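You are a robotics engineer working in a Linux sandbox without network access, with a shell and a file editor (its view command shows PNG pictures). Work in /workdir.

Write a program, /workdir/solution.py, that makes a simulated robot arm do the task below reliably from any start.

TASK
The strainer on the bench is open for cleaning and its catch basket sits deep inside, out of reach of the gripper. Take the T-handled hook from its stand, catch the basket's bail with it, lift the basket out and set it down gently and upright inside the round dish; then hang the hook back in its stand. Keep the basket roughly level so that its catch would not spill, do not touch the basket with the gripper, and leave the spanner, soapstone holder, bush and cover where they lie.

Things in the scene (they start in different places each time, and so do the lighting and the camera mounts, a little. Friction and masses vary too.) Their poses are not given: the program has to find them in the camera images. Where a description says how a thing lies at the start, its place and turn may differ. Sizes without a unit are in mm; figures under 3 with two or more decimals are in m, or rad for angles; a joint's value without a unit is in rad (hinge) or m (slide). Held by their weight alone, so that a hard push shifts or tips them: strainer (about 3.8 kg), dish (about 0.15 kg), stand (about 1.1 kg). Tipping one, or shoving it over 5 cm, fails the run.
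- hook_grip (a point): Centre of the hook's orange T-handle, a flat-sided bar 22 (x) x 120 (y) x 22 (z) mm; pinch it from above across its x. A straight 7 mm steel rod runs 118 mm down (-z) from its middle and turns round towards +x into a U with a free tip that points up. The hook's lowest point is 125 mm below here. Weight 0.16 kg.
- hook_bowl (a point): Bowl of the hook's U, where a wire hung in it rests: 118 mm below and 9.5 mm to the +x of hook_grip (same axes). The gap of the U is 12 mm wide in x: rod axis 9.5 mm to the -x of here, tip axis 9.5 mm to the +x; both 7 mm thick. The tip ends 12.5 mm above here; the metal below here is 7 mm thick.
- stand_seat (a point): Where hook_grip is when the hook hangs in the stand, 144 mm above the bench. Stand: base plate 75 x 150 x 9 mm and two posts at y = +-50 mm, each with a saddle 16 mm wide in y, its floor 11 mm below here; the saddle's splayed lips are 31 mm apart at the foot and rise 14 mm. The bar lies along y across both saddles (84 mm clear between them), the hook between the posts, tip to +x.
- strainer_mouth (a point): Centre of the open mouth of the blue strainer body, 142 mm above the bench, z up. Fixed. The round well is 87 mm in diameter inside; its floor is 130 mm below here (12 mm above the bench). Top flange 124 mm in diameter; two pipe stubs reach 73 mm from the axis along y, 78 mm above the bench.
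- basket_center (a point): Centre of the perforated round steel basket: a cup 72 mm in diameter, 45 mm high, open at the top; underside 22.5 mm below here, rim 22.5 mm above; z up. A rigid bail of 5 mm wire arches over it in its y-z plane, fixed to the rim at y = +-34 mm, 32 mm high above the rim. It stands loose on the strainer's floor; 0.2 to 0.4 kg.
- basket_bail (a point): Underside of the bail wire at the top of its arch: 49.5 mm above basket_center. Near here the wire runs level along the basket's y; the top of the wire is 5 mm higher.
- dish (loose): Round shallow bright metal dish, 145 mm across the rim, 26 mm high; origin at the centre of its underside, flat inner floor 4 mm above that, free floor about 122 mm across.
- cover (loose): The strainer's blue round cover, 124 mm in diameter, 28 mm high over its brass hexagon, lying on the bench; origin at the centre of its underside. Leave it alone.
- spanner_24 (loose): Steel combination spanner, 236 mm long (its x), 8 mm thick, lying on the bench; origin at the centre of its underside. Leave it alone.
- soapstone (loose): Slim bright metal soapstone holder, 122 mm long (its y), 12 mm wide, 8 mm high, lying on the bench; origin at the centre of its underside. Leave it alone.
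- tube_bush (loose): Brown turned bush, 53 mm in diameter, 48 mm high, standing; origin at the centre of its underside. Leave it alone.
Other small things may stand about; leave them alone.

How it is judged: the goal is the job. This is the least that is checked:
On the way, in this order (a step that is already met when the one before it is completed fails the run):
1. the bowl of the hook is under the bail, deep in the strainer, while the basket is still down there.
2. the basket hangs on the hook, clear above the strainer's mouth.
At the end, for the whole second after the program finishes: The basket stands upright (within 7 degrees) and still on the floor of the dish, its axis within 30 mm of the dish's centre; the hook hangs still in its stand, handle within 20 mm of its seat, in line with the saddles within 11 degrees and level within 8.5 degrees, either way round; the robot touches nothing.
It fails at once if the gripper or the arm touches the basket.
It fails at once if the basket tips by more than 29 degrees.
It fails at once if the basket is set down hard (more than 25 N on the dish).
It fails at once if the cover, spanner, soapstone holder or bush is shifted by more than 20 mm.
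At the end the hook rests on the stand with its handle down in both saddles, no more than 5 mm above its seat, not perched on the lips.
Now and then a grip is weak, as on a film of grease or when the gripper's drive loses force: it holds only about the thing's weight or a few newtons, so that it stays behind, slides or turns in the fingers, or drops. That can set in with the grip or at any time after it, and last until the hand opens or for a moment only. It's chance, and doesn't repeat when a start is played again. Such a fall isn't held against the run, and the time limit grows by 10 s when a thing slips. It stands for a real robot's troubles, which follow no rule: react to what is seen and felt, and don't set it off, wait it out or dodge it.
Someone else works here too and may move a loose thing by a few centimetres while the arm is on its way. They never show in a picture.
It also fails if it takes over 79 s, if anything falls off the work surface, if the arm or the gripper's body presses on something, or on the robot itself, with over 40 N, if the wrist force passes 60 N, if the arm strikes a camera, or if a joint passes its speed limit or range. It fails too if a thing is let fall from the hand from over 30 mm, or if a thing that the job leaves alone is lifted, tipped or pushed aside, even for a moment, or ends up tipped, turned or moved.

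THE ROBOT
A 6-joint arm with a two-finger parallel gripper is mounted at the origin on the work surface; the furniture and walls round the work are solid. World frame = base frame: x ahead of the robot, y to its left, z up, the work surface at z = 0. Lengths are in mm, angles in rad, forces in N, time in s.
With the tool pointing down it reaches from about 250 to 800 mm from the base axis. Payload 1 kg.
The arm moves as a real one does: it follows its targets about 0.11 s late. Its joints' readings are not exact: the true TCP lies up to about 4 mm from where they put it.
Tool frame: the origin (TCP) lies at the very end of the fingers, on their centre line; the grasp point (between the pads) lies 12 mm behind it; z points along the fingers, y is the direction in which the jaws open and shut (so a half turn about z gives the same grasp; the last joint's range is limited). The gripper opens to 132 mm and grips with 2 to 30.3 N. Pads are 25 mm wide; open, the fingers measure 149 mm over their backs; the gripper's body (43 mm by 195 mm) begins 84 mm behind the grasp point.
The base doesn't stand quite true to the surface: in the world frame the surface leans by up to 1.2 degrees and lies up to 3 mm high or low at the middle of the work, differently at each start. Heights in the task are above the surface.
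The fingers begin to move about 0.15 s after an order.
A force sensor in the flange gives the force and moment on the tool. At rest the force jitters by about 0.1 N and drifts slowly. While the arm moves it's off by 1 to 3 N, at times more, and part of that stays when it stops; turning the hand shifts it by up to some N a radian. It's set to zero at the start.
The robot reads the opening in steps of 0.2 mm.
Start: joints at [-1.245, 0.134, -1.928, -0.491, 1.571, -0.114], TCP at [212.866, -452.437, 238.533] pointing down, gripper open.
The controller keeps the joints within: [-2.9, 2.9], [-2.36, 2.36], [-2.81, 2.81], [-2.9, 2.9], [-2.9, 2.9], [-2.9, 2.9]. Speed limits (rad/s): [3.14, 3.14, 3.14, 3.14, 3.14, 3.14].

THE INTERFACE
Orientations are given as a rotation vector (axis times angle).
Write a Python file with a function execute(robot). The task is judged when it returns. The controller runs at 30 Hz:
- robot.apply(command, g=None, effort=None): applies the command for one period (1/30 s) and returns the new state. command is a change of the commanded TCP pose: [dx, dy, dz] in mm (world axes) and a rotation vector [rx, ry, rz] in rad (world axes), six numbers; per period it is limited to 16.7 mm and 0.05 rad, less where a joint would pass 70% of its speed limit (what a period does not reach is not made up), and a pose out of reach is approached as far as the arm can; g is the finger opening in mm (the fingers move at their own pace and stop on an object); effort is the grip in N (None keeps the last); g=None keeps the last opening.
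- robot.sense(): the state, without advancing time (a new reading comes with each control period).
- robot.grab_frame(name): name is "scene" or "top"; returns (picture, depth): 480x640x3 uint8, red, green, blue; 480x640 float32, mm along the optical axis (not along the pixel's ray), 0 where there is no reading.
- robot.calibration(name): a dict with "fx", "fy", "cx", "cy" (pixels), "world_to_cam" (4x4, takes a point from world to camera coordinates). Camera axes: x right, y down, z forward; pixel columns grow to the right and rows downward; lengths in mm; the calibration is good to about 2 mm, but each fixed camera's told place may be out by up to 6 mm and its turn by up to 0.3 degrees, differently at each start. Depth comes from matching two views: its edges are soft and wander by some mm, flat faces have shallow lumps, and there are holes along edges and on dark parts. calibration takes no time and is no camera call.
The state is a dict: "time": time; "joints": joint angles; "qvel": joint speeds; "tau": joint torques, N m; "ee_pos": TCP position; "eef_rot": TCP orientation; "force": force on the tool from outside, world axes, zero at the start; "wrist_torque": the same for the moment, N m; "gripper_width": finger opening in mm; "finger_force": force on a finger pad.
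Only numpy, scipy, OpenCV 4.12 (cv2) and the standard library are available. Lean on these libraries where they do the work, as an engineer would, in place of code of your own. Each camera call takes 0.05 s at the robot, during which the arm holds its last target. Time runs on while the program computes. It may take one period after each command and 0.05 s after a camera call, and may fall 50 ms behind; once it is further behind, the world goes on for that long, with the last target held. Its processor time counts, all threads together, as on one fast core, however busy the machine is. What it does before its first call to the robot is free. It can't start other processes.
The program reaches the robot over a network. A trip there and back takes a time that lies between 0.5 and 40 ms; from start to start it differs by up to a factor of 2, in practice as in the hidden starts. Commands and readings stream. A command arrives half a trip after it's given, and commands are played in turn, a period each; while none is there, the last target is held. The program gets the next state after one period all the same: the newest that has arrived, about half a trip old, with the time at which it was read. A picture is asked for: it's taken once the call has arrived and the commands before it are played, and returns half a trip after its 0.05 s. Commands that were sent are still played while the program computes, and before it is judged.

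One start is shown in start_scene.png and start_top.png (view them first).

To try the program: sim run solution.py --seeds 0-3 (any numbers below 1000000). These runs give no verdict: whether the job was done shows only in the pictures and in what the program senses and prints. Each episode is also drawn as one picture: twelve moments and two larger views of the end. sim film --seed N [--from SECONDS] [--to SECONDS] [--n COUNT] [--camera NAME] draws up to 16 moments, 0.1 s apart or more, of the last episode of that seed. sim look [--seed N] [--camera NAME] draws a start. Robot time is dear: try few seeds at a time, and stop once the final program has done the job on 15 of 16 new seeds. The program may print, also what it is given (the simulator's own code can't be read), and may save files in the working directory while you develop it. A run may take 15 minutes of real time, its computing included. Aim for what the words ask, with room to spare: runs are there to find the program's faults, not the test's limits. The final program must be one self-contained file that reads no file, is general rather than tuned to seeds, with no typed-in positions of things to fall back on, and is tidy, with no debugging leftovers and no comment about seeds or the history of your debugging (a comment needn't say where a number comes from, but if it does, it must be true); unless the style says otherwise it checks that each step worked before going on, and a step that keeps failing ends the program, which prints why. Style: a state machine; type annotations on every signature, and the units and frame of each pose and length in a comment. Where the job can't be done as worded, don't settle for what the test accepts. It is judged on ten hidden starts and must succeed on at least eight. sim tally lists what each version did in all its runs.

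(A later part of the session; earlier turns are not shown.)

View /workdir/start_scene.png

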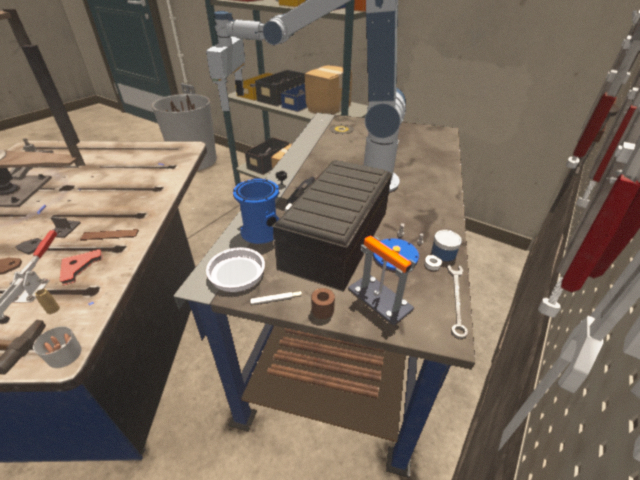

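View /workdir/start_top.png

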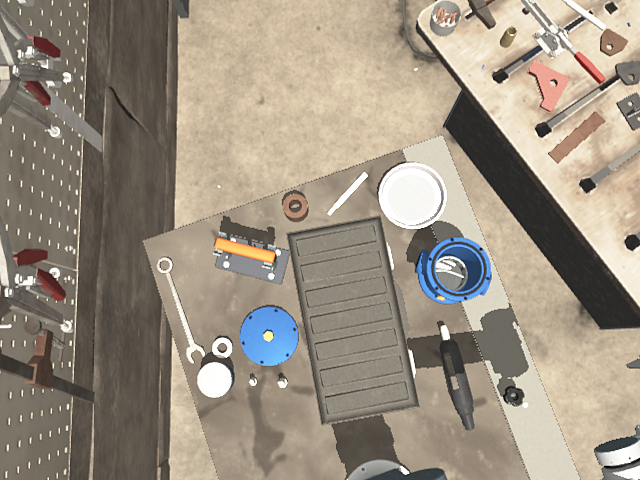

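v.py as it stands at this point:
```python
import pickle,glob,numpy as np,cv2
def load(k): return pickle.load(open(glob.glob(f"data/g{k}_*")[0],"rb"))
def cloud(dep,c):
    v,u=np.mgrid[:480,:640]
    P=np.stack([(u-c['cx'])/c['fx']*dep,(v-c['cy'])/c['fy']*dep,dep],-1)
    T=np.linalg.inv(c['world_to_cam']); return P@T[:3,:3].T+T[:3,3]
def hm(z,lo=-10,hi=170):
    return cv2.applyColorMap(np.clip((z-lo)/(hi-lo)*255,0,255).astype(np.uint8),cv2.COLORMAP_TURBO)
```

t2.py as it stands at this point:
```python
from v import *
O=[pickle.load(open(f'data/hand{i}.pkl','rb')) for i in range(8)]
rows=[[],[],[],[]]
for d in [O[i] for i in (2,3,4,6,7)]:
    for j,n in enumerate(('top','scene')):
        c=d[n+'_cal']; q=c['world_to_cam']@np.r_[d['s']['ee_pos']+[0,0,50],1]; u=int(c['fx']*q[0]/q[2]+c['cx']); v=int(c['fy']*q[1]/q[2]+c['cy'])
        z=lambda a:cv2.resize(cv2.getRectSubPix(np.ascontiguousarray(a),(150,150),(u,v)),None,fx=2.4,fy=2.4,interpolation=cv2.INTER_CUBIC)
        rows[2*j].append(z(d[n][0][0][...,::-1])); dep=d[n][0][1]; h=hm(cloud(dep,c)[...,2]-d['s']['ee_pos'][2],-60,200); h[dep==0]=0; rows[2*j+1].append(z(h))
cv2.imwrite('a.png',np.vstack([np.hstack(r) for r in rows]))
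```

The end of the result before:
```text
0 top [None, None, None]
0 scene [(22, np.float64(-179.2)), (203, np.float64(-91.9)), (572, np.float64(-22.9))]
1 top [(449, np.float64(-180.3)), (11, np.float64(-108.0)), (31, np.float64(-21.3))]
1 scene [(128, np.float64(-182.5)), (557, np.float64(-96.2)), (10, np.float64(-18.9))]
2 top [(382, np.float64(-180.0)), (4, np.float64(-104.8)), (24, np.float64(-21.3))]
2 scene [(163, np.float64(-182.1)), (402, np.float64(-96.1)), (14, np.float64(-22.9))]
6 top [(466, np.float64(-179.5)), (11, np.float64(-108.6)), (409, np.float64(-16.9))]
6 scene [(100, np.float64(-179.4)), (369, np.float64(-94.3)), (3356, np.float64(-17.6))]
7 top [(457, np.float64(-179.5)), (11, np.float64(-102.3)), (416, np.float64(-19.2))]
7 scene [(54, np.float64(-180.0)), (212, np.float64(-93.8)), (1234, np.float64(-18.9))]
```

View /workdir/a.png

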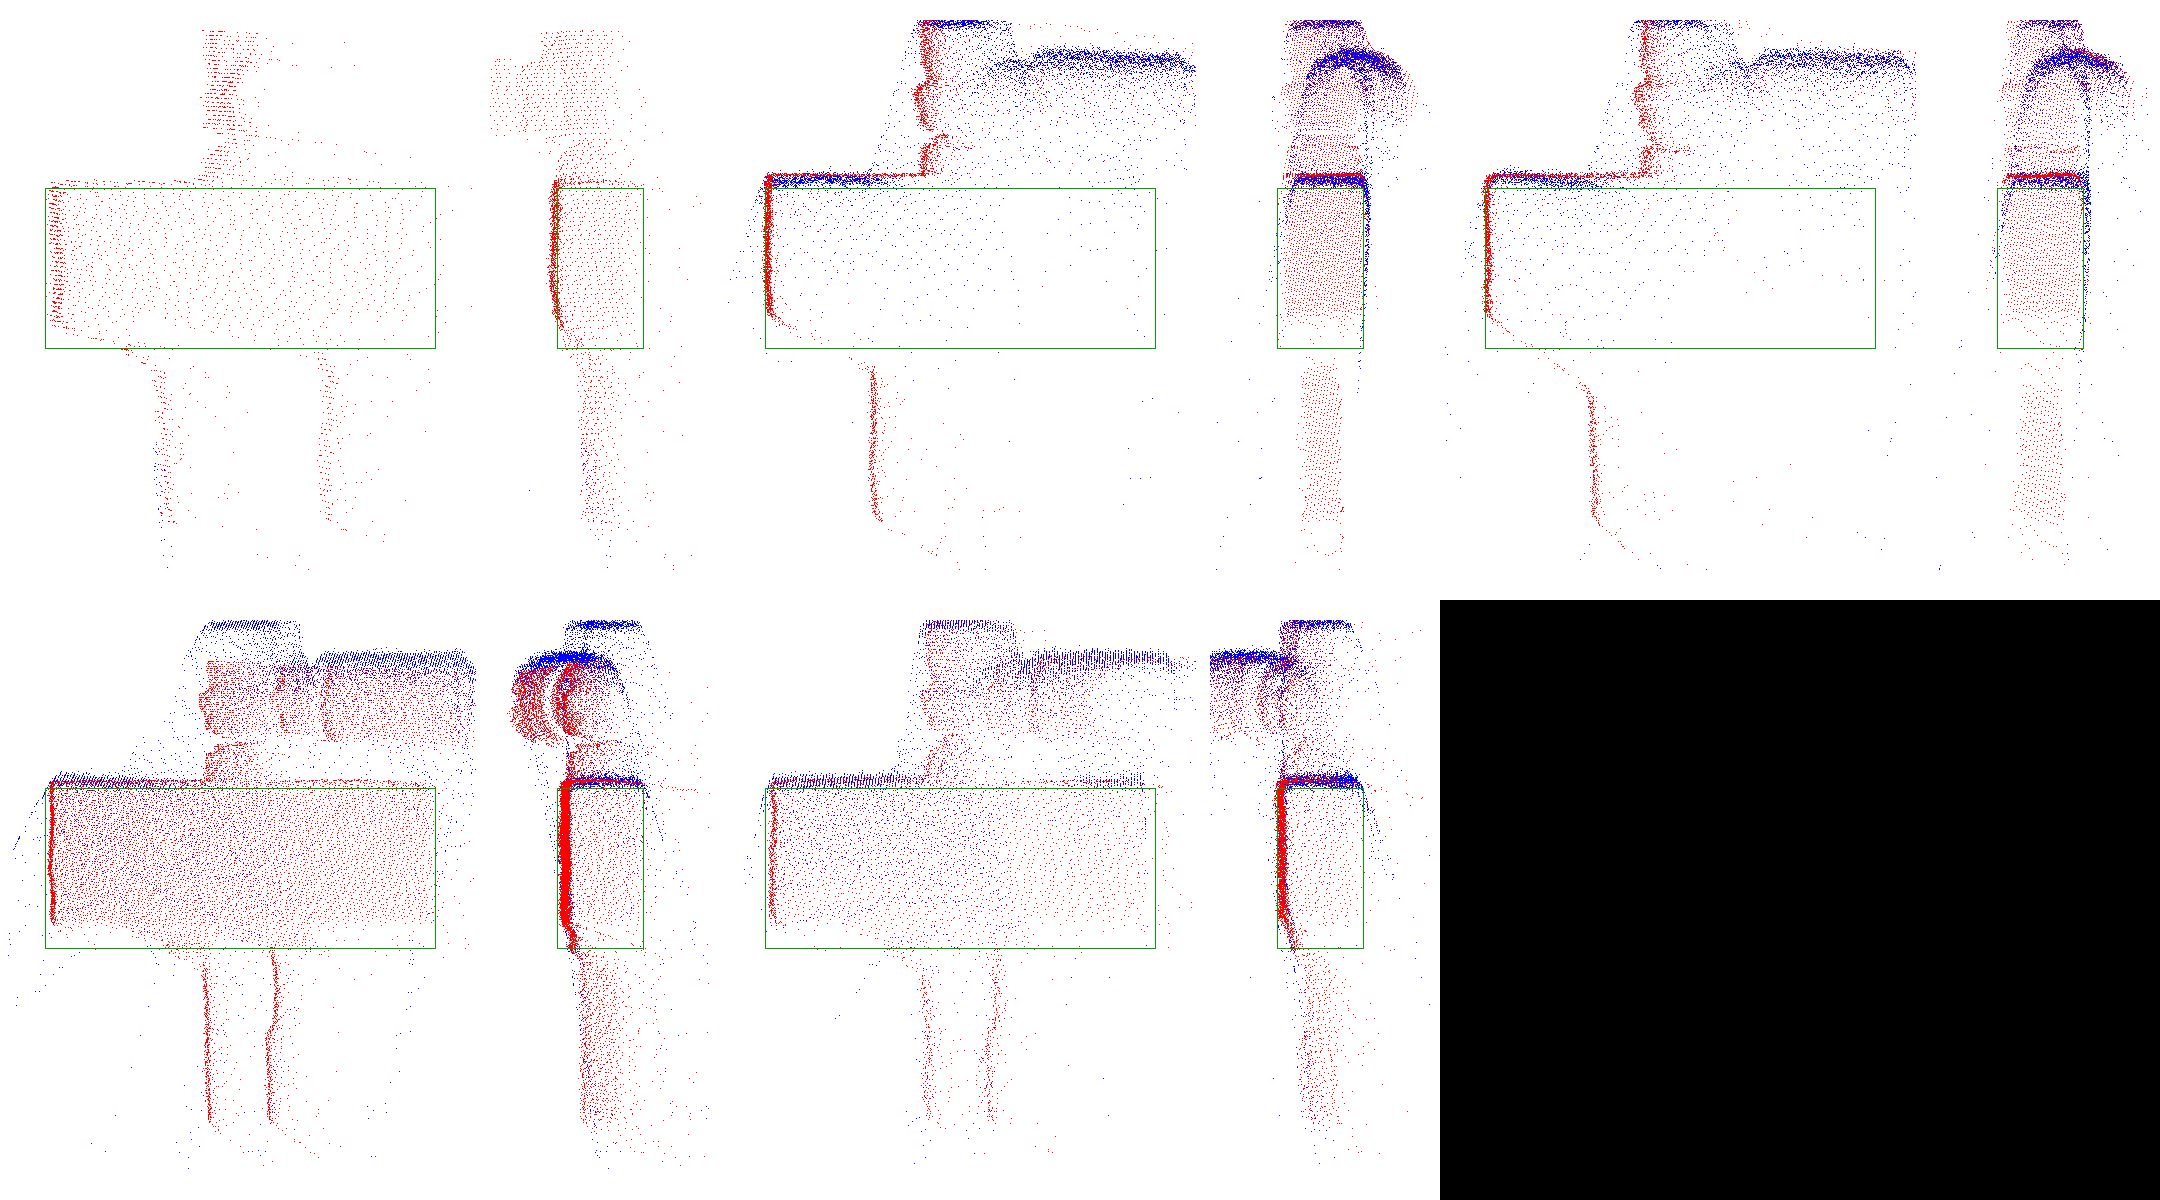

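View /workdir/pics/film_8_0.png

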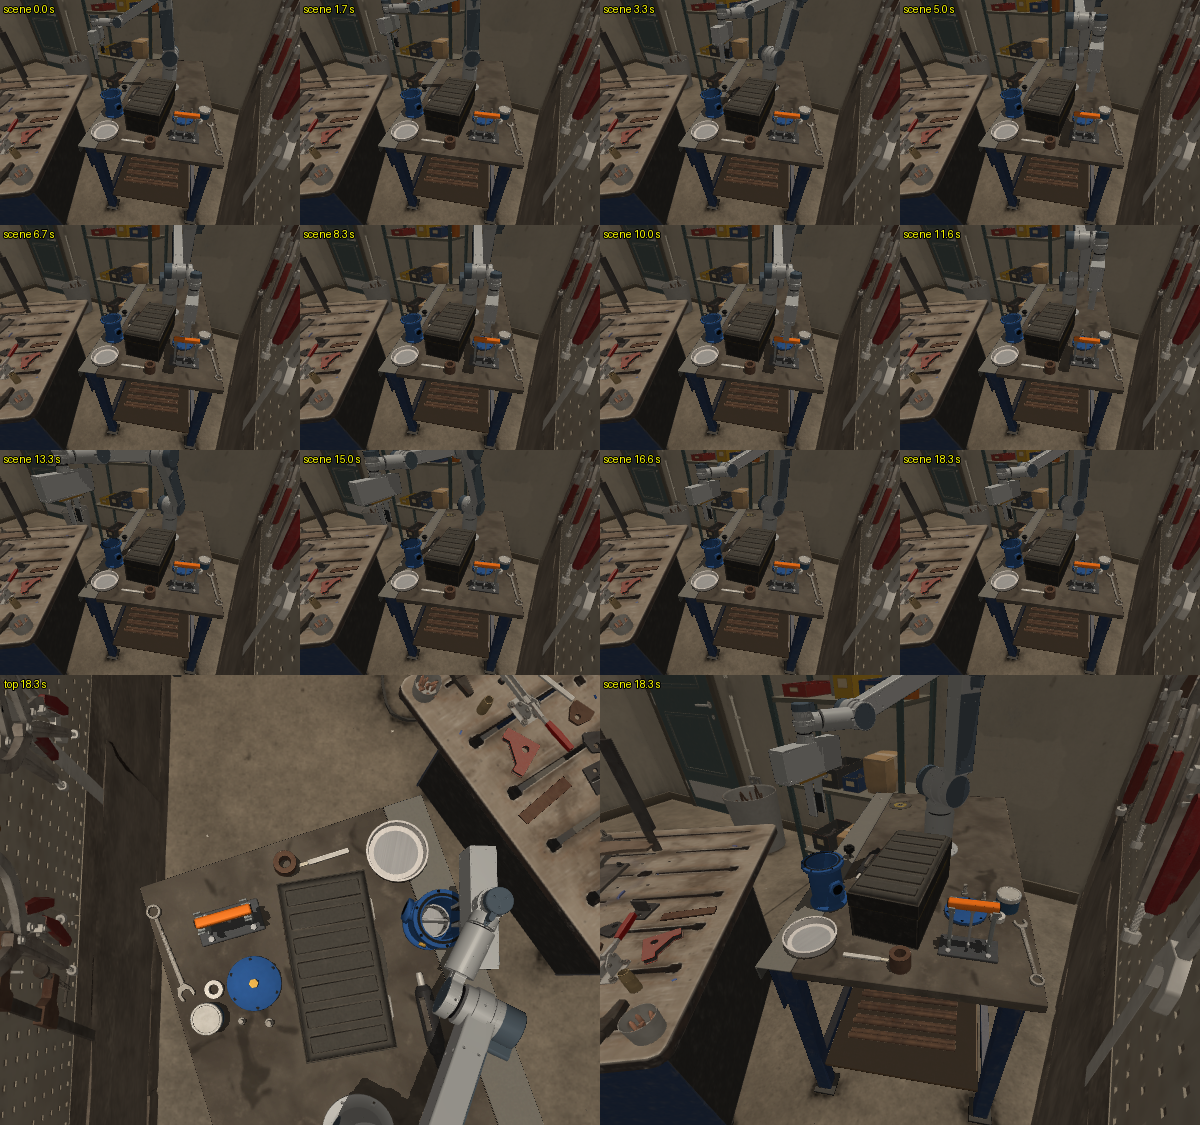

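```bash
cd /workdir; cat > t4.py <<'E'
from v import *
from scipy.spatial.transform import Rotation as Ro
from scipy.ndimage import map_coordinates
def samp(img,c,P):
    q=P@c['world_to_cam'][:3,:3].T+c['world_to_cam'][:3,3]
    return cv2.remap(img,(c['fx']*q[...,0]/q[...,2]+c['cx']).astype('f4'),(c['fy']*q[...,1]/q[...,2]+c['cy']).astype('f4'),cv2.INTER_CUBIC)
out=[]
for i,mode in ((6,'s'),(2,'e'),(1,'e')):
    d=pickle.load(open(f'data/hand{i}.pkl','rb')); R=Ro.from_rotvec(d['s']['eef_rot']).as_matrix()
    z,y=np.mgrid[-200:20:.25,-110:110:.25]
    P=np.stack([0*y-17.6,y,z],-1) if mode=='s' else np.stack([y,0*y-96.1,z],-1)
    im=samp(d['scene'][0][0],d['scene_cal'],P@R.T+d['s']['ee_pos'])[...,::-1].copy()
    for zz in range(-200,20,10): cv2.line(im,(0,(zz+200)*4),(30,(zz+200)*4),(0,0,255)); cv2.putText(im,str(zz),(32,(zz+200)*4+4),0,.4,(0,0,255))
    col=im[:,(440+200 if mode=='s' else 440)-8:][:,:16].mean((1,2)); g=np.abs(np.gradient(cv2.GaussianBlur(col[:,None],(1,9),2)[:,0]))
    print([(k/4-200,g[k].round(1)) for k in range(1,600) if g[k]>g[k-1] and g[k]>=g[k+1] and g[k]>1])
    out.append(im[:,100:780] if mode=='e' else im)
cv2.imwrite('a.png',np.hstack(out[:2]))
t=[]
for k in range(6):
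    d=load(k); r=[]
    for n in('top','scene'):
        im=d[n][0][0].astype(int); P=cloud(d[n][0][1],d[n+'_cal']); m=(im[...,0]-im[...,2]>85)
        o=d[n][0][0][...,::-1].copy()//3; o[m]=d[n][0][0][...,::-1][m]; r.append(o[80:400,120:520])
    t.append(np.hstack(r))
cv2.imwrite('b.png',np.hstack([np.vstack(t[:3]),np.vstack(t[3:])]))
E
python3 t4.py
```

View /workdir/a.png

View /workdir/b.png

```text
[(-196.5, np.float64(1.1)), (-186.75, np.float64(8.4)), (-184.25, np.float64(8.1)), (-147.75, np.float64(2.3)), (-111.25, np.float64(1.1)), (-107.0, np.float64(3.4)), (-103.5, np.float64(1.0)), (-66.5, np.float64(2.2)), (-61.75, np.float64(1.9)), (-53.0, np.float64(1.9))]
[(-181.0, np.float64(7.9)), (-117.25, np.float64(1.1)), (-114.25, np.float64(1.6))]
[(-181.75, np.float64(9.5)), (-117.5, np.float64(1.3)), (-114.0, np.float64(1.5))]
```

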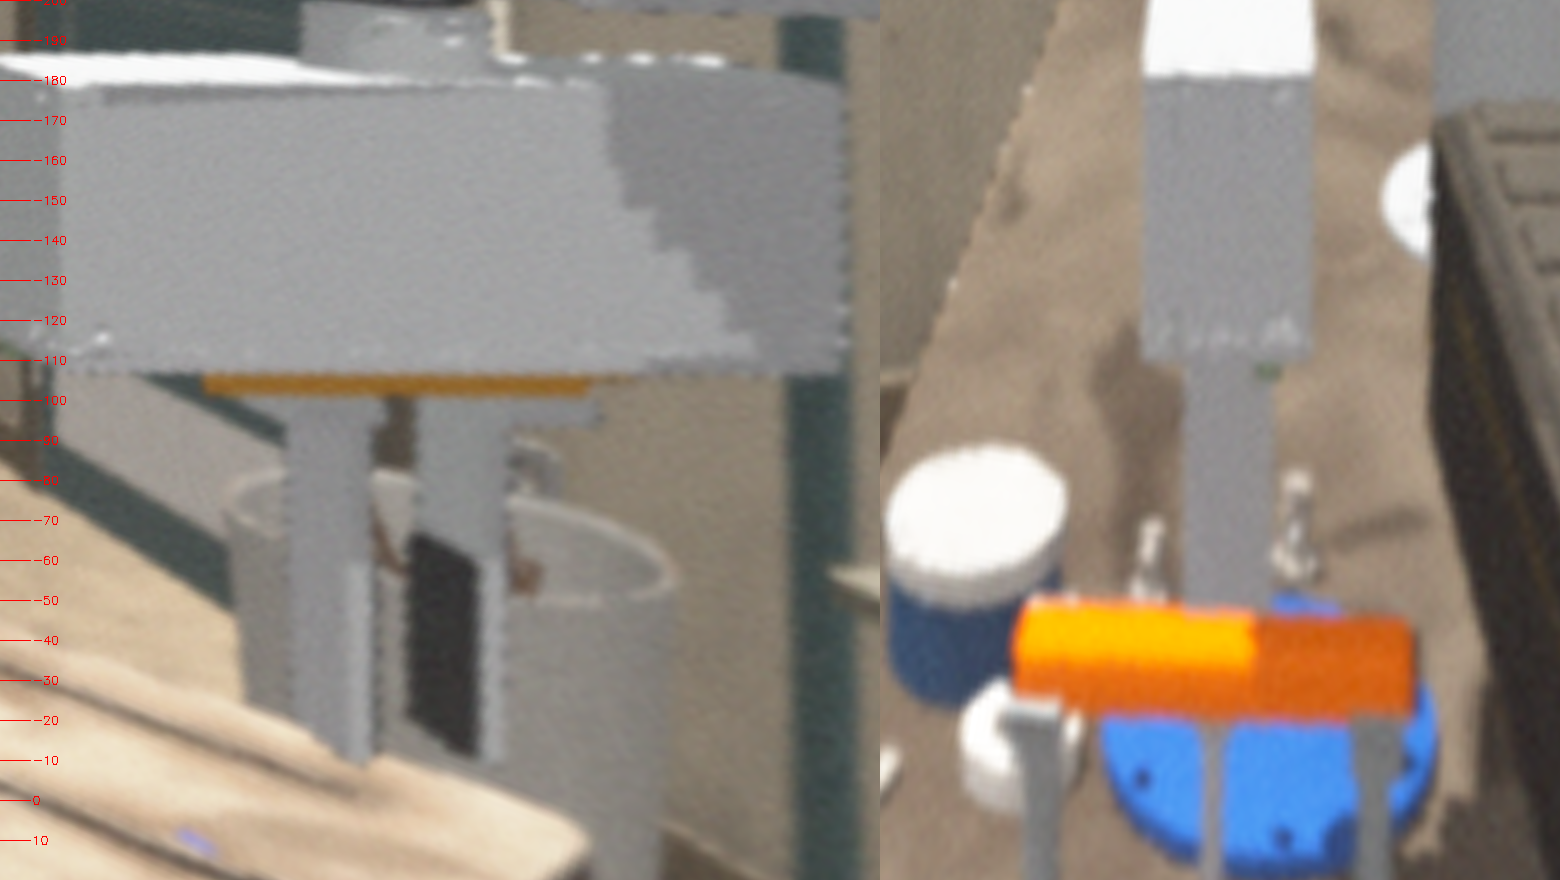

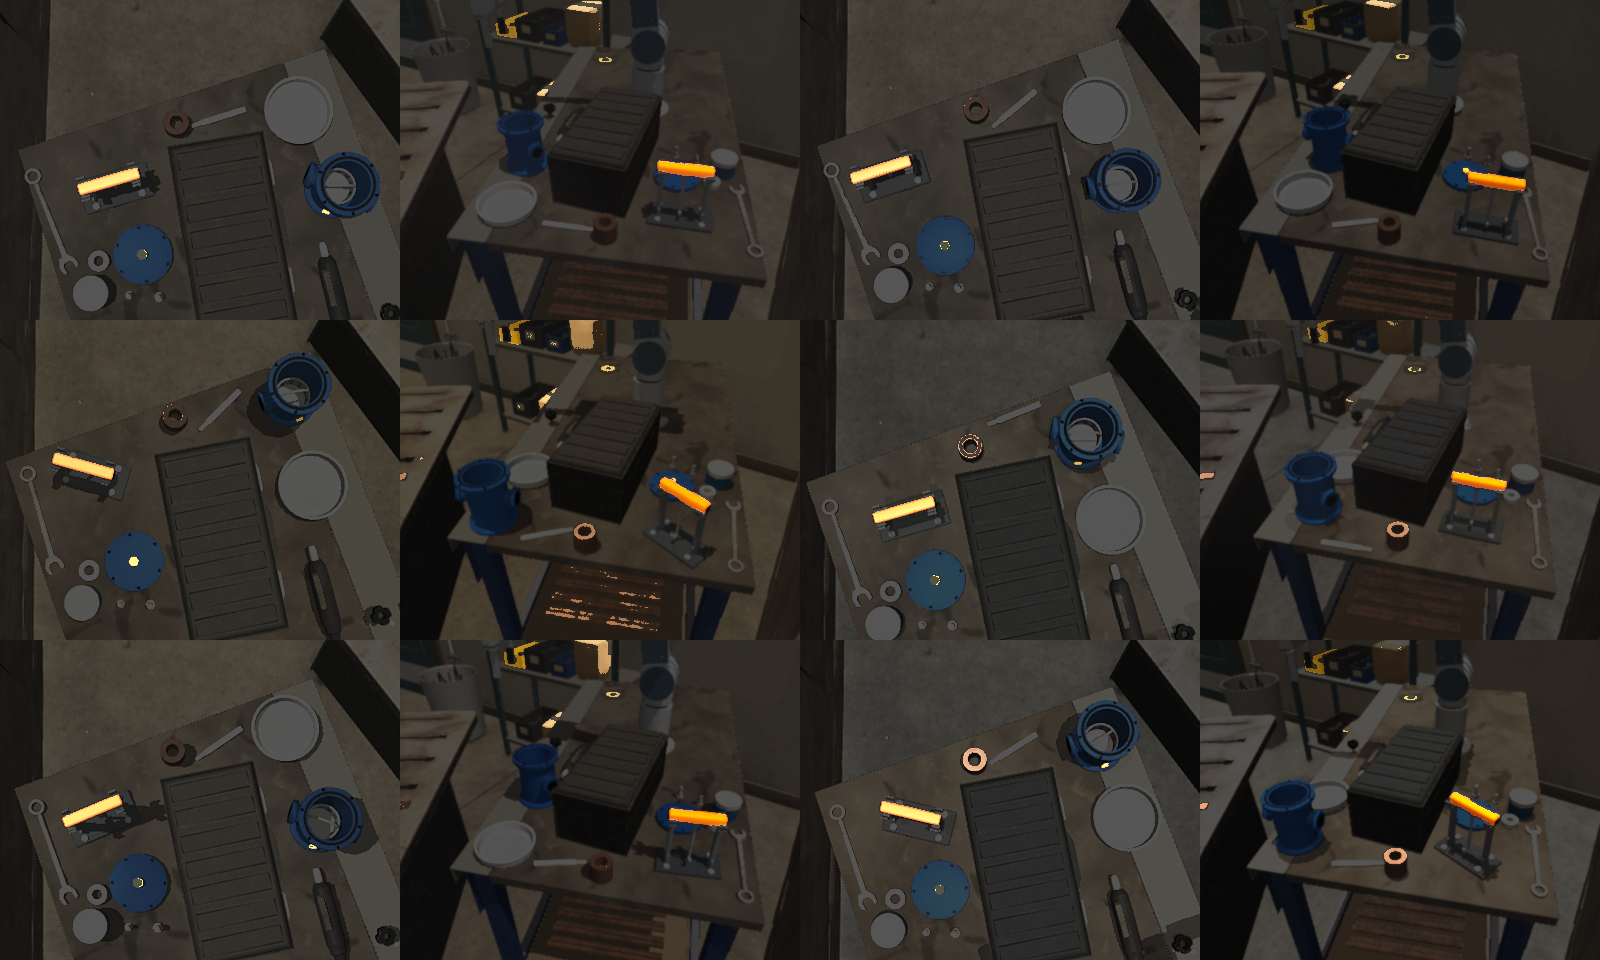

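```bash
cd /workdir; cat > p1.py <<'E'
"""Lift a strainer's basket out with a T-handled hook, set it in a dish and hang the hook back.

Lengths are in mm, angles in rad, forces in N and times in s. A pose is a 4x4 matrix. Frames:
  world  the robot's base frame, in which the arm reports and is commanded;
  bench  z = 0 on the bench top, z along its normal, x and y close to the world's; both cameras
         are registered to it and every motion is planned in it;
  tool   origin at the TCP, z along the fingers, y along the jaws' travel;
  hook   origin at the centre of the handle, y along the handle, rod along -z, tip towards +x.
"""
from __future__ import annotations

from dataclasses import dataclass
from enum import Enum, auto
from typing import Any, Callable, Optional, Sequence

import cv2
import numpy as np
from scipy import ndimage, optimize
from scipy.spatial.transform import Rotation

Array = np.ndarray

# Hook, mm in the hook frame.
HANDLE_HALF = np.array([11.0, 60.0, 11.0])
HANDLE_CHAMFER = 2.0
BOWL = np.array([9.5, 0.0, -118.0])
HOOK_DEPTH = 125.0
TIP_ABOVE_BOWL = 12.5

# Heights above the bench and radii, mm.
SEAT_Z = 144.0
MOUTH_Z = 142.0
WELL_RADIUS = 43.5
GASKET_RADIUS = 51.0
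WELL_FLOOR_Z = 12.0
DISH_FLOOR_Z = 4.0
DISH_RADIUS = 72.5
BASKET_RADIUS = 36.0

# Basket, mm above its own underside.
RIM_HEIGHT = 45.0
BAIL_HEIGHT = 72.0

# Gripper body, mm in the tool frame: half sizes in x and y, and the z of its upper face.
BODY_HALF = (21.5, 97.5)
BODY_TOP = -174.0


class StepFailed(Exception):
    """A step did not have the effect it was meant to have."""


# ---------------------------------------------------------------- geometry

def make_pose(position: Sequence[float], rotation: Array) -> Array:
    """Pose from a position (mm) and a 3x3 rotation, in the frame of both."""
    pose = np.eye(4)
    pose[:3, :3], pose[:3, 3] = rotation, position
    return pose


def upright(position: Sequence[float], yaw: float) -> Array:
    """Pose at a position (mm), turned by yaw (rad) about the z of the same frame."""
    return make_pose(position, Rotation.from_euler("z", yaw).as_matrix())


def shifted(pose: Array, offset: Sequence[float]) -> Array:
    """The pose moved by an offset (mm) along the axes of the frame it is given in."""
    return make_pose(pose[:3, 3] + offset, pose[:3, :3])


def transform(pose: Array, points: Array) -> Array:
    """Points (..., 3; mm) taken from the pose's own frame to the frame it is given in."""
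    return points @ pose[:3, :3].T + pose[:3, 3]


def yaw_of(pose: Array) -> float:
    """Heading (rad) of the pose's x axis."""
    return float(np.arctan2(pose[1, 0], pose[0, 0]))


def wrap(angle: float, period: float = 2 * np.pi) -> float:
    """The angle (rad) brought to within half a period of zero."""
    return (angle + period / 2) % period - period / 2


def polar_grid(centre: Array, radii: Array, z: float) -> Array:
    """Points (72 rays, radii, 3; mm, bench) around a centre (mm, bench) at height z (mm)."""
    angle = np.linspace(0, 2 * np.pi, 72, endpoint=False)[:, None]
    x, y = centre[0] + radii * np.cos(angle), centre[1] + radii * np.sin(angle)
    return np.stack([x, y, np.full_like(x, z)], -1)


def fit_circle(points: Array, radius: float, guess: Array) -> tuple[Array, int]:
    """Centre (xy, mm) of a circle of known radius (mm) and the number of points lying on it."""
    fit = optimize.least_squares(lambda c: np.linalg.norm(points[:, :2] - c, axis=1) - radius,
                                 guess[:2], loss="cauchy")
    return fit.x, int(np.sum(np.abs(fit.fun) < 2.0))


# ---------------------------------------------------------------- cameras

class View:
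    """A picture and its depth, with the camera's pose (mm) in the bench frame."""

    def __init__(self, frames: list[tuple[Array, Array]], lens: dict[str, Any], pose: Array) -> None:
        self.colour = sum(picture.astype(np.float32) for picture, _ in frames) / len(frames)
        readings = sum((depth > 0).astype(np.float32) for _, depth in frames)
        self.depth = sum(depth for _, depth in frames) / np.maximum(readings, 1)
        self.valid = readings > len(frames) / 2
        self.holes = 1 - readings / len(frames)
        self.lens = lens
        self.place(pose)

    def place(self, pose: Array) -> None:
        """Set the camera's pose (mm, bench) and with it every pixel's point (mm, bench)."""
        self.pose, self.to_camera = pose, np.linalg.inv(pose)
        fx, fy, cx, cy = (self.lens[key] for key in ("fx", "fy", "cx", "cy"))
        intrinsic = np.array([[fx, 0, cx], [0, fy, cy], [0, 0, 1]])
        self.projection = intrinsic @ self.to_camera[:3]
        rows, cols = np.indices(self.depth.shape, dtype=np.float32)
        scaled = cv2.merge([cols * self.depth, rows * self.depth, self.depth])
        self.points = cv2.transform(scaled, np.c_[pose[:3, :3] @ np.linalg.inv(intrinsic), pose[:3, 3]])

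    def project(self, points: Array) -> Array:
        """Pixels (column, row) of points (..., 3; mm, bench)."""
        scaled = points @ self.projection[:, :3].T + self.projection[:, 3]
        return scaled[..., :2] / scaled[..., 2:]

    def sample(self, image: Array, points: Array) -> Array:
        """Values of an image at the pixels of a grid of points (n, m, 3; mm, bench)."""
        return cv2.remap(image, self.project(points).astype(np.float32), None, cv2.INTER_LINEAR)

    def cut_rays(self, points: Array, z: float) -> Array:
        """Where the lines of sight to points (mm, bench) cross height z (mm)."""
        eye = self.pose[:3, 3]
        return eye + (points - eye) * (z - eye[2]) / (points[..., 2:] - eye[2])

    def within(self, centre: Sequence[float], half: Sequence[float]) -> Array:
        """Mask of the pixels whose points lie in a box (centre and half sizes; mm, bench)."""
        low, high = np.subtract(centre, half), np.add(centre, half)
        return (cv2.inRange(self.points, tuple(map(float, low)), tuple(map(float, high))) > 0) & self.valid

    def in_reach(self, low: float, high: float) -> Array:
        """Mask of the pixels in front of the robot, within its reach, between two heights (mm)."""
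        radius = np.hypot(self.points[..., 0], self.points[..., 1])
        ahead = self.within((400, 0, (low + high) / 2), (400, 800, (high - low) / 2))
        return ahead & (radius > 220) & (radius < 820)

    def redness(self) -> Array:
        """Red minus blue: high on the orange handle, well below zero on blue paint."""
        return self.colour[..., 0] - self.colour[..., 2]


def level_bench(view: View) -> Array:
    """Pose (mm) that takes the view's points to a frame in which the bench top is z = 0."""
    points = view.points[view.in_reach(-30, 30)][::5].astype(float)
    design = np.c_[points[:, :2], np.ones(len(points))]
    keep = np.ones(len(points), bool)
    for band in (15.0, 8.0, 5.0, 4.0, 4.0):
        if keep.sum() < 500:
            raise StepFailed("the bench top is not in view")
        plane = np.linalg.lstsq(design[keep], points[keep, 2], rcond=None)[0]
        keep = np.abs(design @ plane - points[:, 2]) < band
    turn = Rotation.from_rotvec([-plane[1], plane[0], 0.0]).as_matrix()
    return make_pose(turn @ [0.0, 0.0, -plane[2]], turn)


# ---------------------------------------------------------------- finding things

ORANGE_LEVEL = 100.0
HANDLE_CORNERS = np.array([
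    (sx * (HANDLE_HALF[0] - cut), sy * HANDLE_HALF[1], sz * (HANDLE_HALF[2] - HANDLE_CHAMFER + cut))
    for sx in (-1, 1) for sy in (-1, 1) for sz in (-1, 1) for cut in (0.0, HANDLE_CHAMFER)])


def guess_handle(views: Sequence[View]) -> Array:
    """Rough hook pose (mm, bench; tip either way) from the largest orange thing in reach."""
    points = np.empty((0, 3))
    for view in views:
        mask = (view.redness() > ORANGE_LEVEL + 15) & view.in_reach(0, 420)
        labels, count = ndimage.label(mask)
        if count:
            blob = view.points[labels == 1 + np.argmax(np.bincount(labels[mask])[1:])]
            points = max(points, blob, key=len)
    if len(points) < 100:
        raise StepFailed("the hook's handle is not in view")
    points = points[np.linalg.norm(points - np.median(points, 0), axis=1) < 75].astype(float)
    centre = points.mean(0)
    along = np.linalg.svd(points - centre, full_matrices=False)[2][0]
    across = np.cross(along, [0.0, 0.0, 1.0])
    across /= np.linalg.norm(across)
    return make_pose(centre - [0, 0, 6], np.c_[across, along, np.cross(across, along)])


def handle_outline(view: View, hook: Array) -> Array:
    """Pixels (column, row) on the outline of the orange patches near a hook pose (mm, bench)."""
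    zoom = 3
    corners = view.project(transform(hook, HANDLE_CORNERS * (3.0, 1.4, 3.0)))
    left, top = np.clip(corners.min(0), 0, view.depth.shape[::-1]).astype(int)
    right, bottom = np.clip(corners.max(0), 0, view.depth.shape[::-1]).astype(int)
    if right - left < 4 or bottom - top < 4:
        return np.empty((0, 2))
    window = np.s_[top:bottom, left:right]
    red = view.colour[window][..., 0] - view.colour[window][..., 2]
    local = np.abs(transform(np.linalg.inv(hook), view.points[window]))
    near = np.all(local < HANDLE_HALF + 25, axis=-1) & view.valid[window] & (red > ORANGE_LEVEL)
    near = cv2.morphologyEx(near.astype(np.uint8), cv2.MORPH_OPEN, np.ones((3, 3)))
    red *= cv2.dilate(near, np.ones((11, 11)))
    mask = cv2.resize(red, None, fx=zoom, fy=zoom) > ORANGE_LEVEL
    contours = cv2.findContours(mask.astype(np.uint8), cv2.RETR_EXTERNAL, cv2.CHAIN_APPROX_NONE)[0]
    outline = [contour[::zoom, 0] for contour in contours if len(contour) > 20 * zoom]
    return (np.vstack(outline) + 0.5) / zoom - 0.5 + (left, top) if outline else np.empty((0, 2))


def fit_handle(views: Sequence[View], guess: Array, lock_height: bool = False) -> Array:
    """Hook pose (mm, bench) whose handle fits the orange outlines; the rod's swing stays as guessed."""
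    outlines = [(view, handle_outline(view, guess)) for view in views]
    if sum(len(outline) for _, outline in outlines) < 60:
        raise StepFailed("the hook's handle is not where it was expected")

    def moved(change: Array) -> Array:
        """The guess after a shift (mm) and a pitch and yaw (mm at the handle's ends), hook frame."""
        turn = cv2.Rodrigues(np.array([change[3], 0.0, change[4]]) / HANDLE_HALF[1])[0]
        return guess @ make_pose(change[:3], turn)

    def misfit(change: Array) -> Array:
        """Distances (pixels) of the outlines from the handle's silhouette, then a pull to the guess."""
        corners = transform(moved(change), HANDLE_CORNERS)
        errors = []
        for view, outline in outlines:
            pixels = view.project(corners)
            hull = pixels[cv2.convexHull(pixels.astype(np.float32), returnPoints=False)[:, 0]]
            normals = (np.roll(hull, -1, axis=0) - hull)[:, ::-1] * (1, -1)
            normals /= np.linalg.norm(normals, axis=1, keepdims=True) + 1e-9
            errors.append(np.max(outline @ normals.T - np.sum(hull * normals, axis=1), axis=1))
        return np.concatenate(errors)

    free = [0, 1, 4] if lock_height else [0, 1, 2, 3, 4]
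    spread = np.eye(5)[:, free]
    change = np.zeros(len(free))
    for scale in (4.0, 0.7):
        change = optimize.least_squares(lambda c: np.r_[misfit(spread @ c), 0.05 * c], change, loss="cauchy",
                                        f_scale=scale, xtol=1e-3, ftol=1e-4, max_nfev=25).x
    if np.mean(np.abs(misfit(spread @ change)) < 1.3) < 0.5:
        raise StepFailed("the orange patch does not fit the hook's handle")
    return moved(spread @ change)


def face_tip(views: Sequence[View], hook: Array) -> Array:
    """The hanging hook's pose (mm, bench), turned half round if its U is seen on the -x side."""
    points = np.vstack([view.points[view.within(transform(hook, BOWL), (60, 60, 40))] for view in views])
    x, y, z = transform(np.linalg.inv(hook), points).T
    level = (np.abs(y) < 10) & (z > -HOOK_DEPTH) & (z < BOWL[2] + TIP_ABOVE_BOWL + 3)
    ahead, behind = (np.sum(level & (np.abs(x - side * 2 * BOWL[0]) < 9)) for side in (1, -1))
    print('tip', ahead, behind)
    return hook if ahead >= behind else hook @ upright((0, 0, 0), np.pi)


def find_mouth(view: View) -> Array:
    """Centre of the strainer's mouth (mm, bench), from the dark gasket in its blue flange."""
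    blue = (view.redness() < -45) & view.in_reach(MOUTH_Z - 8, MOUTH_Z + 8)
    if blue.sum() < 150:
        raise StepFailed("the strainer is not in view")
    flange = view.points[blue].astype(float)
    centre, _ = fit_circle(flange[::3], GASKET_RADIUS, np.median(flange, 0))
    for reach in (8.0, 4.0):
        grid = polar_grid(centre, GASKET_RADIUS + np.arange(-reach - 4, reach + 4.1, 0.25), MOUTH_Z)
        paint = view.sample(-view.redness(), grid)
        dip = np.minimum(paint[:, :-32], paint[:, 32:]) - paint[:, 16:-16]
        gasket = grid[np.arange(len(grid)), 16 + dip.argmax(1)][dip.max(1) > 15]
        if len(gasket) < 20:
            raise StepFailed("the strainer's flange is hidden")
        centre, _ = fit_circle(gasket, GASKET_RADIUS, centre)
    print('gasket', len(gasket), _, np.median(np.linalg.norm(gasket[:, :2] - centre, axis=1)))
    return np.r_[centre, MOUTH_Z]


def find_bail(top: View, mouth: Array) -> Array:
    """Pose (mm, bench) of the underside of the bail's crown in the well; y runs along the wire."""
    def in_sight(points: Array, margin: float) -> Array:
        """Which points (mm, bench) are seen through the mouth, a margin (mm) clear of its edge."""
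        return np.linalg.norm(top.cut_rays(points, MOUTH_Z) - mouth, axis=-1) < WELL_RADIUS - margin

    rim_z = WELL_FLOOR_Z + RIM_HEIGHT
    steel = np.clip(top.colour[..., 0] / (top.colour[..., 2] + 1), 0.5, 0.95)
    grid = polar_grid(mouth, np.arange(24.0, 48.0, 0.25), rim_z)
    profile = top.sample(steel, grid)
    drop = np.where(in_sight(grid[:, 16:], 1.0), profile[:, :-16] - profile[:, 16:], 0)
    rim = grid[np.arange(len(grid)), 8 + drop.argmax(1)][drop.max(1) > 0.2]
    rim = rim[in_sight(rim, 5.0)]
    if len(rim) < 15:
        raise StepFailed("no basket is seen in the strainer")
    centre, _ = fit_circle(rim, BASKET_RADIUS + 0.5, mouth)

    # The wire shows in the depth as a ridge, or as a row of holes, above the basket's floor.
    relief = np.clip(top.points[..., 2], 0, 90) * (1 - top.holes) + 75 * top.holes
    yaws = np.radians(np.arange(-90.0, 90.0, 2.0))[:, None]
    along = np.linspace(-28, 28, 29)
    height = rim_z + 30 * np.sqrt(1 - (along / 34) ** 2)
    wire = np.stack(np.broadcast_arrays(centre[0] - along * np.sin(yaws), centre[1] + along * np.cos(yaws), height), -1)
    aside = 8 * np.stack([np.cos(yaws), np.sin(yaws), 0 * yaws], -1)
    ridge = top.sample(relief, wire) - np.maximum(top.sample(relief, wire + aside), top.sample(relief, wire - aside))
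    seen = in_sight(wire, 6.0)
    score = ndimage.gaussian_filter1d((ridge * seen).sum(1) / np.maximum(seen.sum(1), 1), 2, mode="wrap")
    print('bail', len(rim), _, centre - mouth[:2], score.max(), np.degrees(yaws[score.argmax(), 0]))
    if score.max() < 4:
        raise StepFailed("the basket's bail is not seen")
    return upright((*centre, WELL_FLOOR_Z + BAIL_HEIGHT), yaws[score.argmax(), 0])


def find_dish(top: View, around: Sequence[float], span: float) -> Array:
    """Centre of the dish's floor (mm, bench), sought within a span (mm) of a point (mm, bench)."""
    step = 2.0
    x, y = np.meshgrid(*(np.arange(c - span - 90, c + span + 90, step) for c in around[:2]), indexing="ij")
    grid = np.stack([x, y, np.full_like(x, 22.0)], -1)
    low = (top.valid & (np.abs(top.points[..., 2] - 12) < 24)).astype(np.float32)
    known = (top.sample(low, grid) > 0.99).astype(np.float32)
    height = top.sample(top.points[..., 2] * low, grid) * known
    radius = step * np.hypot(*np.mgrid[-44:45, -44:45])

    def ring_mean(inner: float, outer: float) -> Array:
        """Mean height (mm) between two radii (mm) round every cell, shrunk where little is seen."""
        ring = ((radius >= inner) & (radius < outer)).astype(np.float32)
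        return cv2.filter2D(height, -1, ring) / np.maximum(cv2.filter2D(known, -1, ring), 0.4 * ring.sum())

    rim = DISH_RADIUS - 3
    score = ring_mean(rim - 3, rim + 3) - np.maximum(ring_mean(rim - 20, rim - 10), ring_mean(rim + 10, rim + 16))
    score[np.hypot(x - around[0], y - around[1]) > span] = 0
    best = np.unravel_index(score.argmax(), score.shape)
    print('dish', score[best], score[np.hypot(x - x[best], y - y[best]) > 15].max())
    if score[best] < 5:
        raise StepFailed("the dish is not in view")
    return np.array([x[best], y[best], DISH_FLOOR_Z])


def find_posts(scene: View, seat: Array) -> Array:
    """Middles (2, 3; mm, bench) of what the side camera sees of the posts near a seat pose (mm, bench)."""
    points = scene.points[scene.within((*seat[:2, 3], 95), (110, 110, 25))].astype(float)
    local = transform(np.linalg.inv(seat), points)
    posts = []
    for side in (-1, 1):
        mine = (np.abs(local[:, 0]) < 50) & (np.abs(local[:, 1] - side * 52) < 36)
        if mine.sum() < 25:
            raise StepFailed("the stand's posts are not in view")
        posts.append(np.median(points[mine], 0))
    return np.array(posts)


def find_body_offset(scene: View, tool: Array) -> Array:
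    """How far (mm, bench) the gripper's body is seen from where a tool pose (mm, bench) puts it."""
    points = scene.points[scene.within(tool[:3, 3] + (0, 0, 140), (130, 130, 70))].astype(float)
    points = transform(np.linalg.inv(tool), points)
    facing = np.sign(transform(np.linalg.inv(tool), scene.pose[:3, 3]))
    faces = (facing[0] * BODY_HALF[0], facing[1] * BODY_HALF[1], BODY_TOP)
    offset = np.zeros(3)
    for band in (22.0, 10.0, 5.0):
        x, y, z = (points - offset).T
        wall = (z > BODY_TOP + 12) & (z < BODY_TOP + 55)
        patches = (wall & (np.abs(y) < 75), wall & (np.abs(x) < 13), (np.abs(x) < 13) & (np.abs(np.abs(y) - 62) < 24))
        for axis, patch in enumerate(patches):
            gaps = (x, y, z)[axis][patch] - faces[axis]
            gaps = gaps[np.abs(gaps) < band]
            if len(gaps) < 15:
                raise StepFailed("the gripper is not seen where the arm reports it")
            offset[axis] += np.median(gaps)
    return tool[:3, :3] @ offset
E
cat > t5.py <<'E'
from v import load,pickle
from p1 import *
import time,sys
np.set_printoptions(precision=1,suppress=True)
ims=[]
for k in range(int(sys.argv[1]),int(sys.argv[2])):
    d=load(k); V=[]; t=time.process_time(); print('--',k)
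    for n in('top','scene'):
        v=View(d[n][:3],d[n+'_cal'],np.linalg.inv(d[n+'_cal']['world_to_cam'])); v.place(level_bench(v)@v.pose); V.append(v)
    t1=time.process_time()
    hs=[];ms=[]
    for v in V:
        g=guess_handle([v]); g=upright((*g[:2,3],SEAT_Z),wrap(yaw_of(g),np.pi)); h=fit_handle([v],g,True); hs.append(h); ms.append(find_mouth(v))
        print(h[:3,3],np.degrees(yaw_of(h)).round(1),ms[-1],np.linalg.norm(h[:3,3]-ms[-1]).round(1))
    a=[(h[:3,3]-m) for h,m in zip(hs,ms)]; dy=np.arctan2(a[0][1],a[0][0])-np.arctan2(a[1][1],a[1][0])
    T=upright((0,0,0),dy); T[:3,3]=(hs[0][:3,3]+ms[0])/2-transform(T,(hs[1][:3,3]+ms[1])/2); V[1].place(T@V[1].pose)
    t2=time.process_time()
    h=fit_handle(V,hs[0]); print('joint',h[:3,3],Rotation.from_matrix(h[:3,:3]).as_euler('xyz',degrees=True),'dyaw',np.degrees(dy).round(2));t3=time.process_time()
    face_tip(V,h); b=find_bail(V[0],ms[0]); t4=time.process_time(); ds=find_dish(V[0],(400,0),520); print(ds,transform(np.linalg.inv(h),find_posts(V[1],h)).ravel(), np.diff([t,t1,t2,t3,t4,time.process_time()])*1000)
    col=[]
    def crop(v,c,P,r=40,z=4):
        u=v.project(c).astype(int); im=cv2.resize(cv2.getRectSubPix(v.colour,(2*r+1,2*r+1),tuple(map(float,u))),(324,324),interpolation=cv2.INTER_CUBIC).clip(0,255).astype('u1')[...,::-1].copy()
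        for p in v.project(P): cv2.circle(im,tuple(((p-u+r+.5)*324/(2*r+1)-.5).round().astype(int)),1,(0,0,255),-1)
        return im
    s=np.linspace(-34,34,15); W=transform(b,np.c_[0*s,s,-27+30*np.sqrt(1-(s/34)**2)])
    col.append(crop(V[0],ms[0],np.vstack([W,polar_grid(b[:3,3],np.array([36.]),57)[::2,0],polar_grid(ms[0],np.array([51.]),142)[::2,0]])))
    col.append(crop(V[0],ds,polar_grid(ds,np.array([72.5]),26)[:,0],50))
    for v in V: col.append(crop(v,h[:3,3],transform(h,HANDLE_CORNERS)))
    ims.append(np.vstack(col))
cv2.imwrite('a.png',np.hstack(ims))
E
python3 t5.py 0 6
```

View /workdir/a.png

```text
-- 0
gasket 72 72 50.28028940893303
[466.3 292.5 144. ] 16.3 [ 463.4 -164.8  142. ] 457.3
gasket 38 29 49.90548211452636
[456.4 292.7 144. ] 18.7 [ 454.5 -165.4  142. ] 458.1
joint [466.2 292.9 143.6] [ 1.5 -0.  16.5] dyaw -0.12
tip 17 6
bail 33 33 [3.2 0.3] 32.67788753788412 0.0
dish 11.278881 10.068433
[630. -92.   4.] [  4.7 -47.6 -50.5   5.9  51.2 -48.9] [ 42.9  82.6  16.9  12.9 216. ]
-- 1
gasket 72 72 50.24393872693285
[505.4 323.1 144. ] -16.7 [661.5 -95.5 142. ] 446.7
gasket 65 54 49.977306394555534
[511.3 312.6 144. ] -17.8 [ 669.4 -104.   142. ] 445.6
joint [505.4 323.  143.4] [ -0.6  -0.  -17. ] dyaw -0.33
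tip 27 8
bail 32 32 [-2.2  0.1] 25.307727417752595 12.000000000000002
dish 12.090697 8.683454
[ 472. -136.    4.] [  4.5 -42.  -49.7   6.6  59.4 -49. ] [ 36.6  80.9  14.9  10.8 215.9]
-- 2
gasket 72 72 50.39444866976693
[476.7 316.9 144. ] 20.6 [ 449.1 -147.2  142. ] 464.9
Traceback (most recent call last):
  File "/workdir/t5.py", line 13, in <module>
    g=guess_handle([v]); g=upright((*g[:2,3],SEAT_Z),wrap(yaw_of(g),np.pi)); h=fit_handle([v],g,True); hs.append(h); ms.append(find_mouth(v))
                                                                                                                               ~~~~~~~~~~^^^
  File "/workdir/p1.py", line 264, in find_mouth
    raise StepFailed("the strainer is not in view")
p1.StepFailed: the strainer is not in view
```

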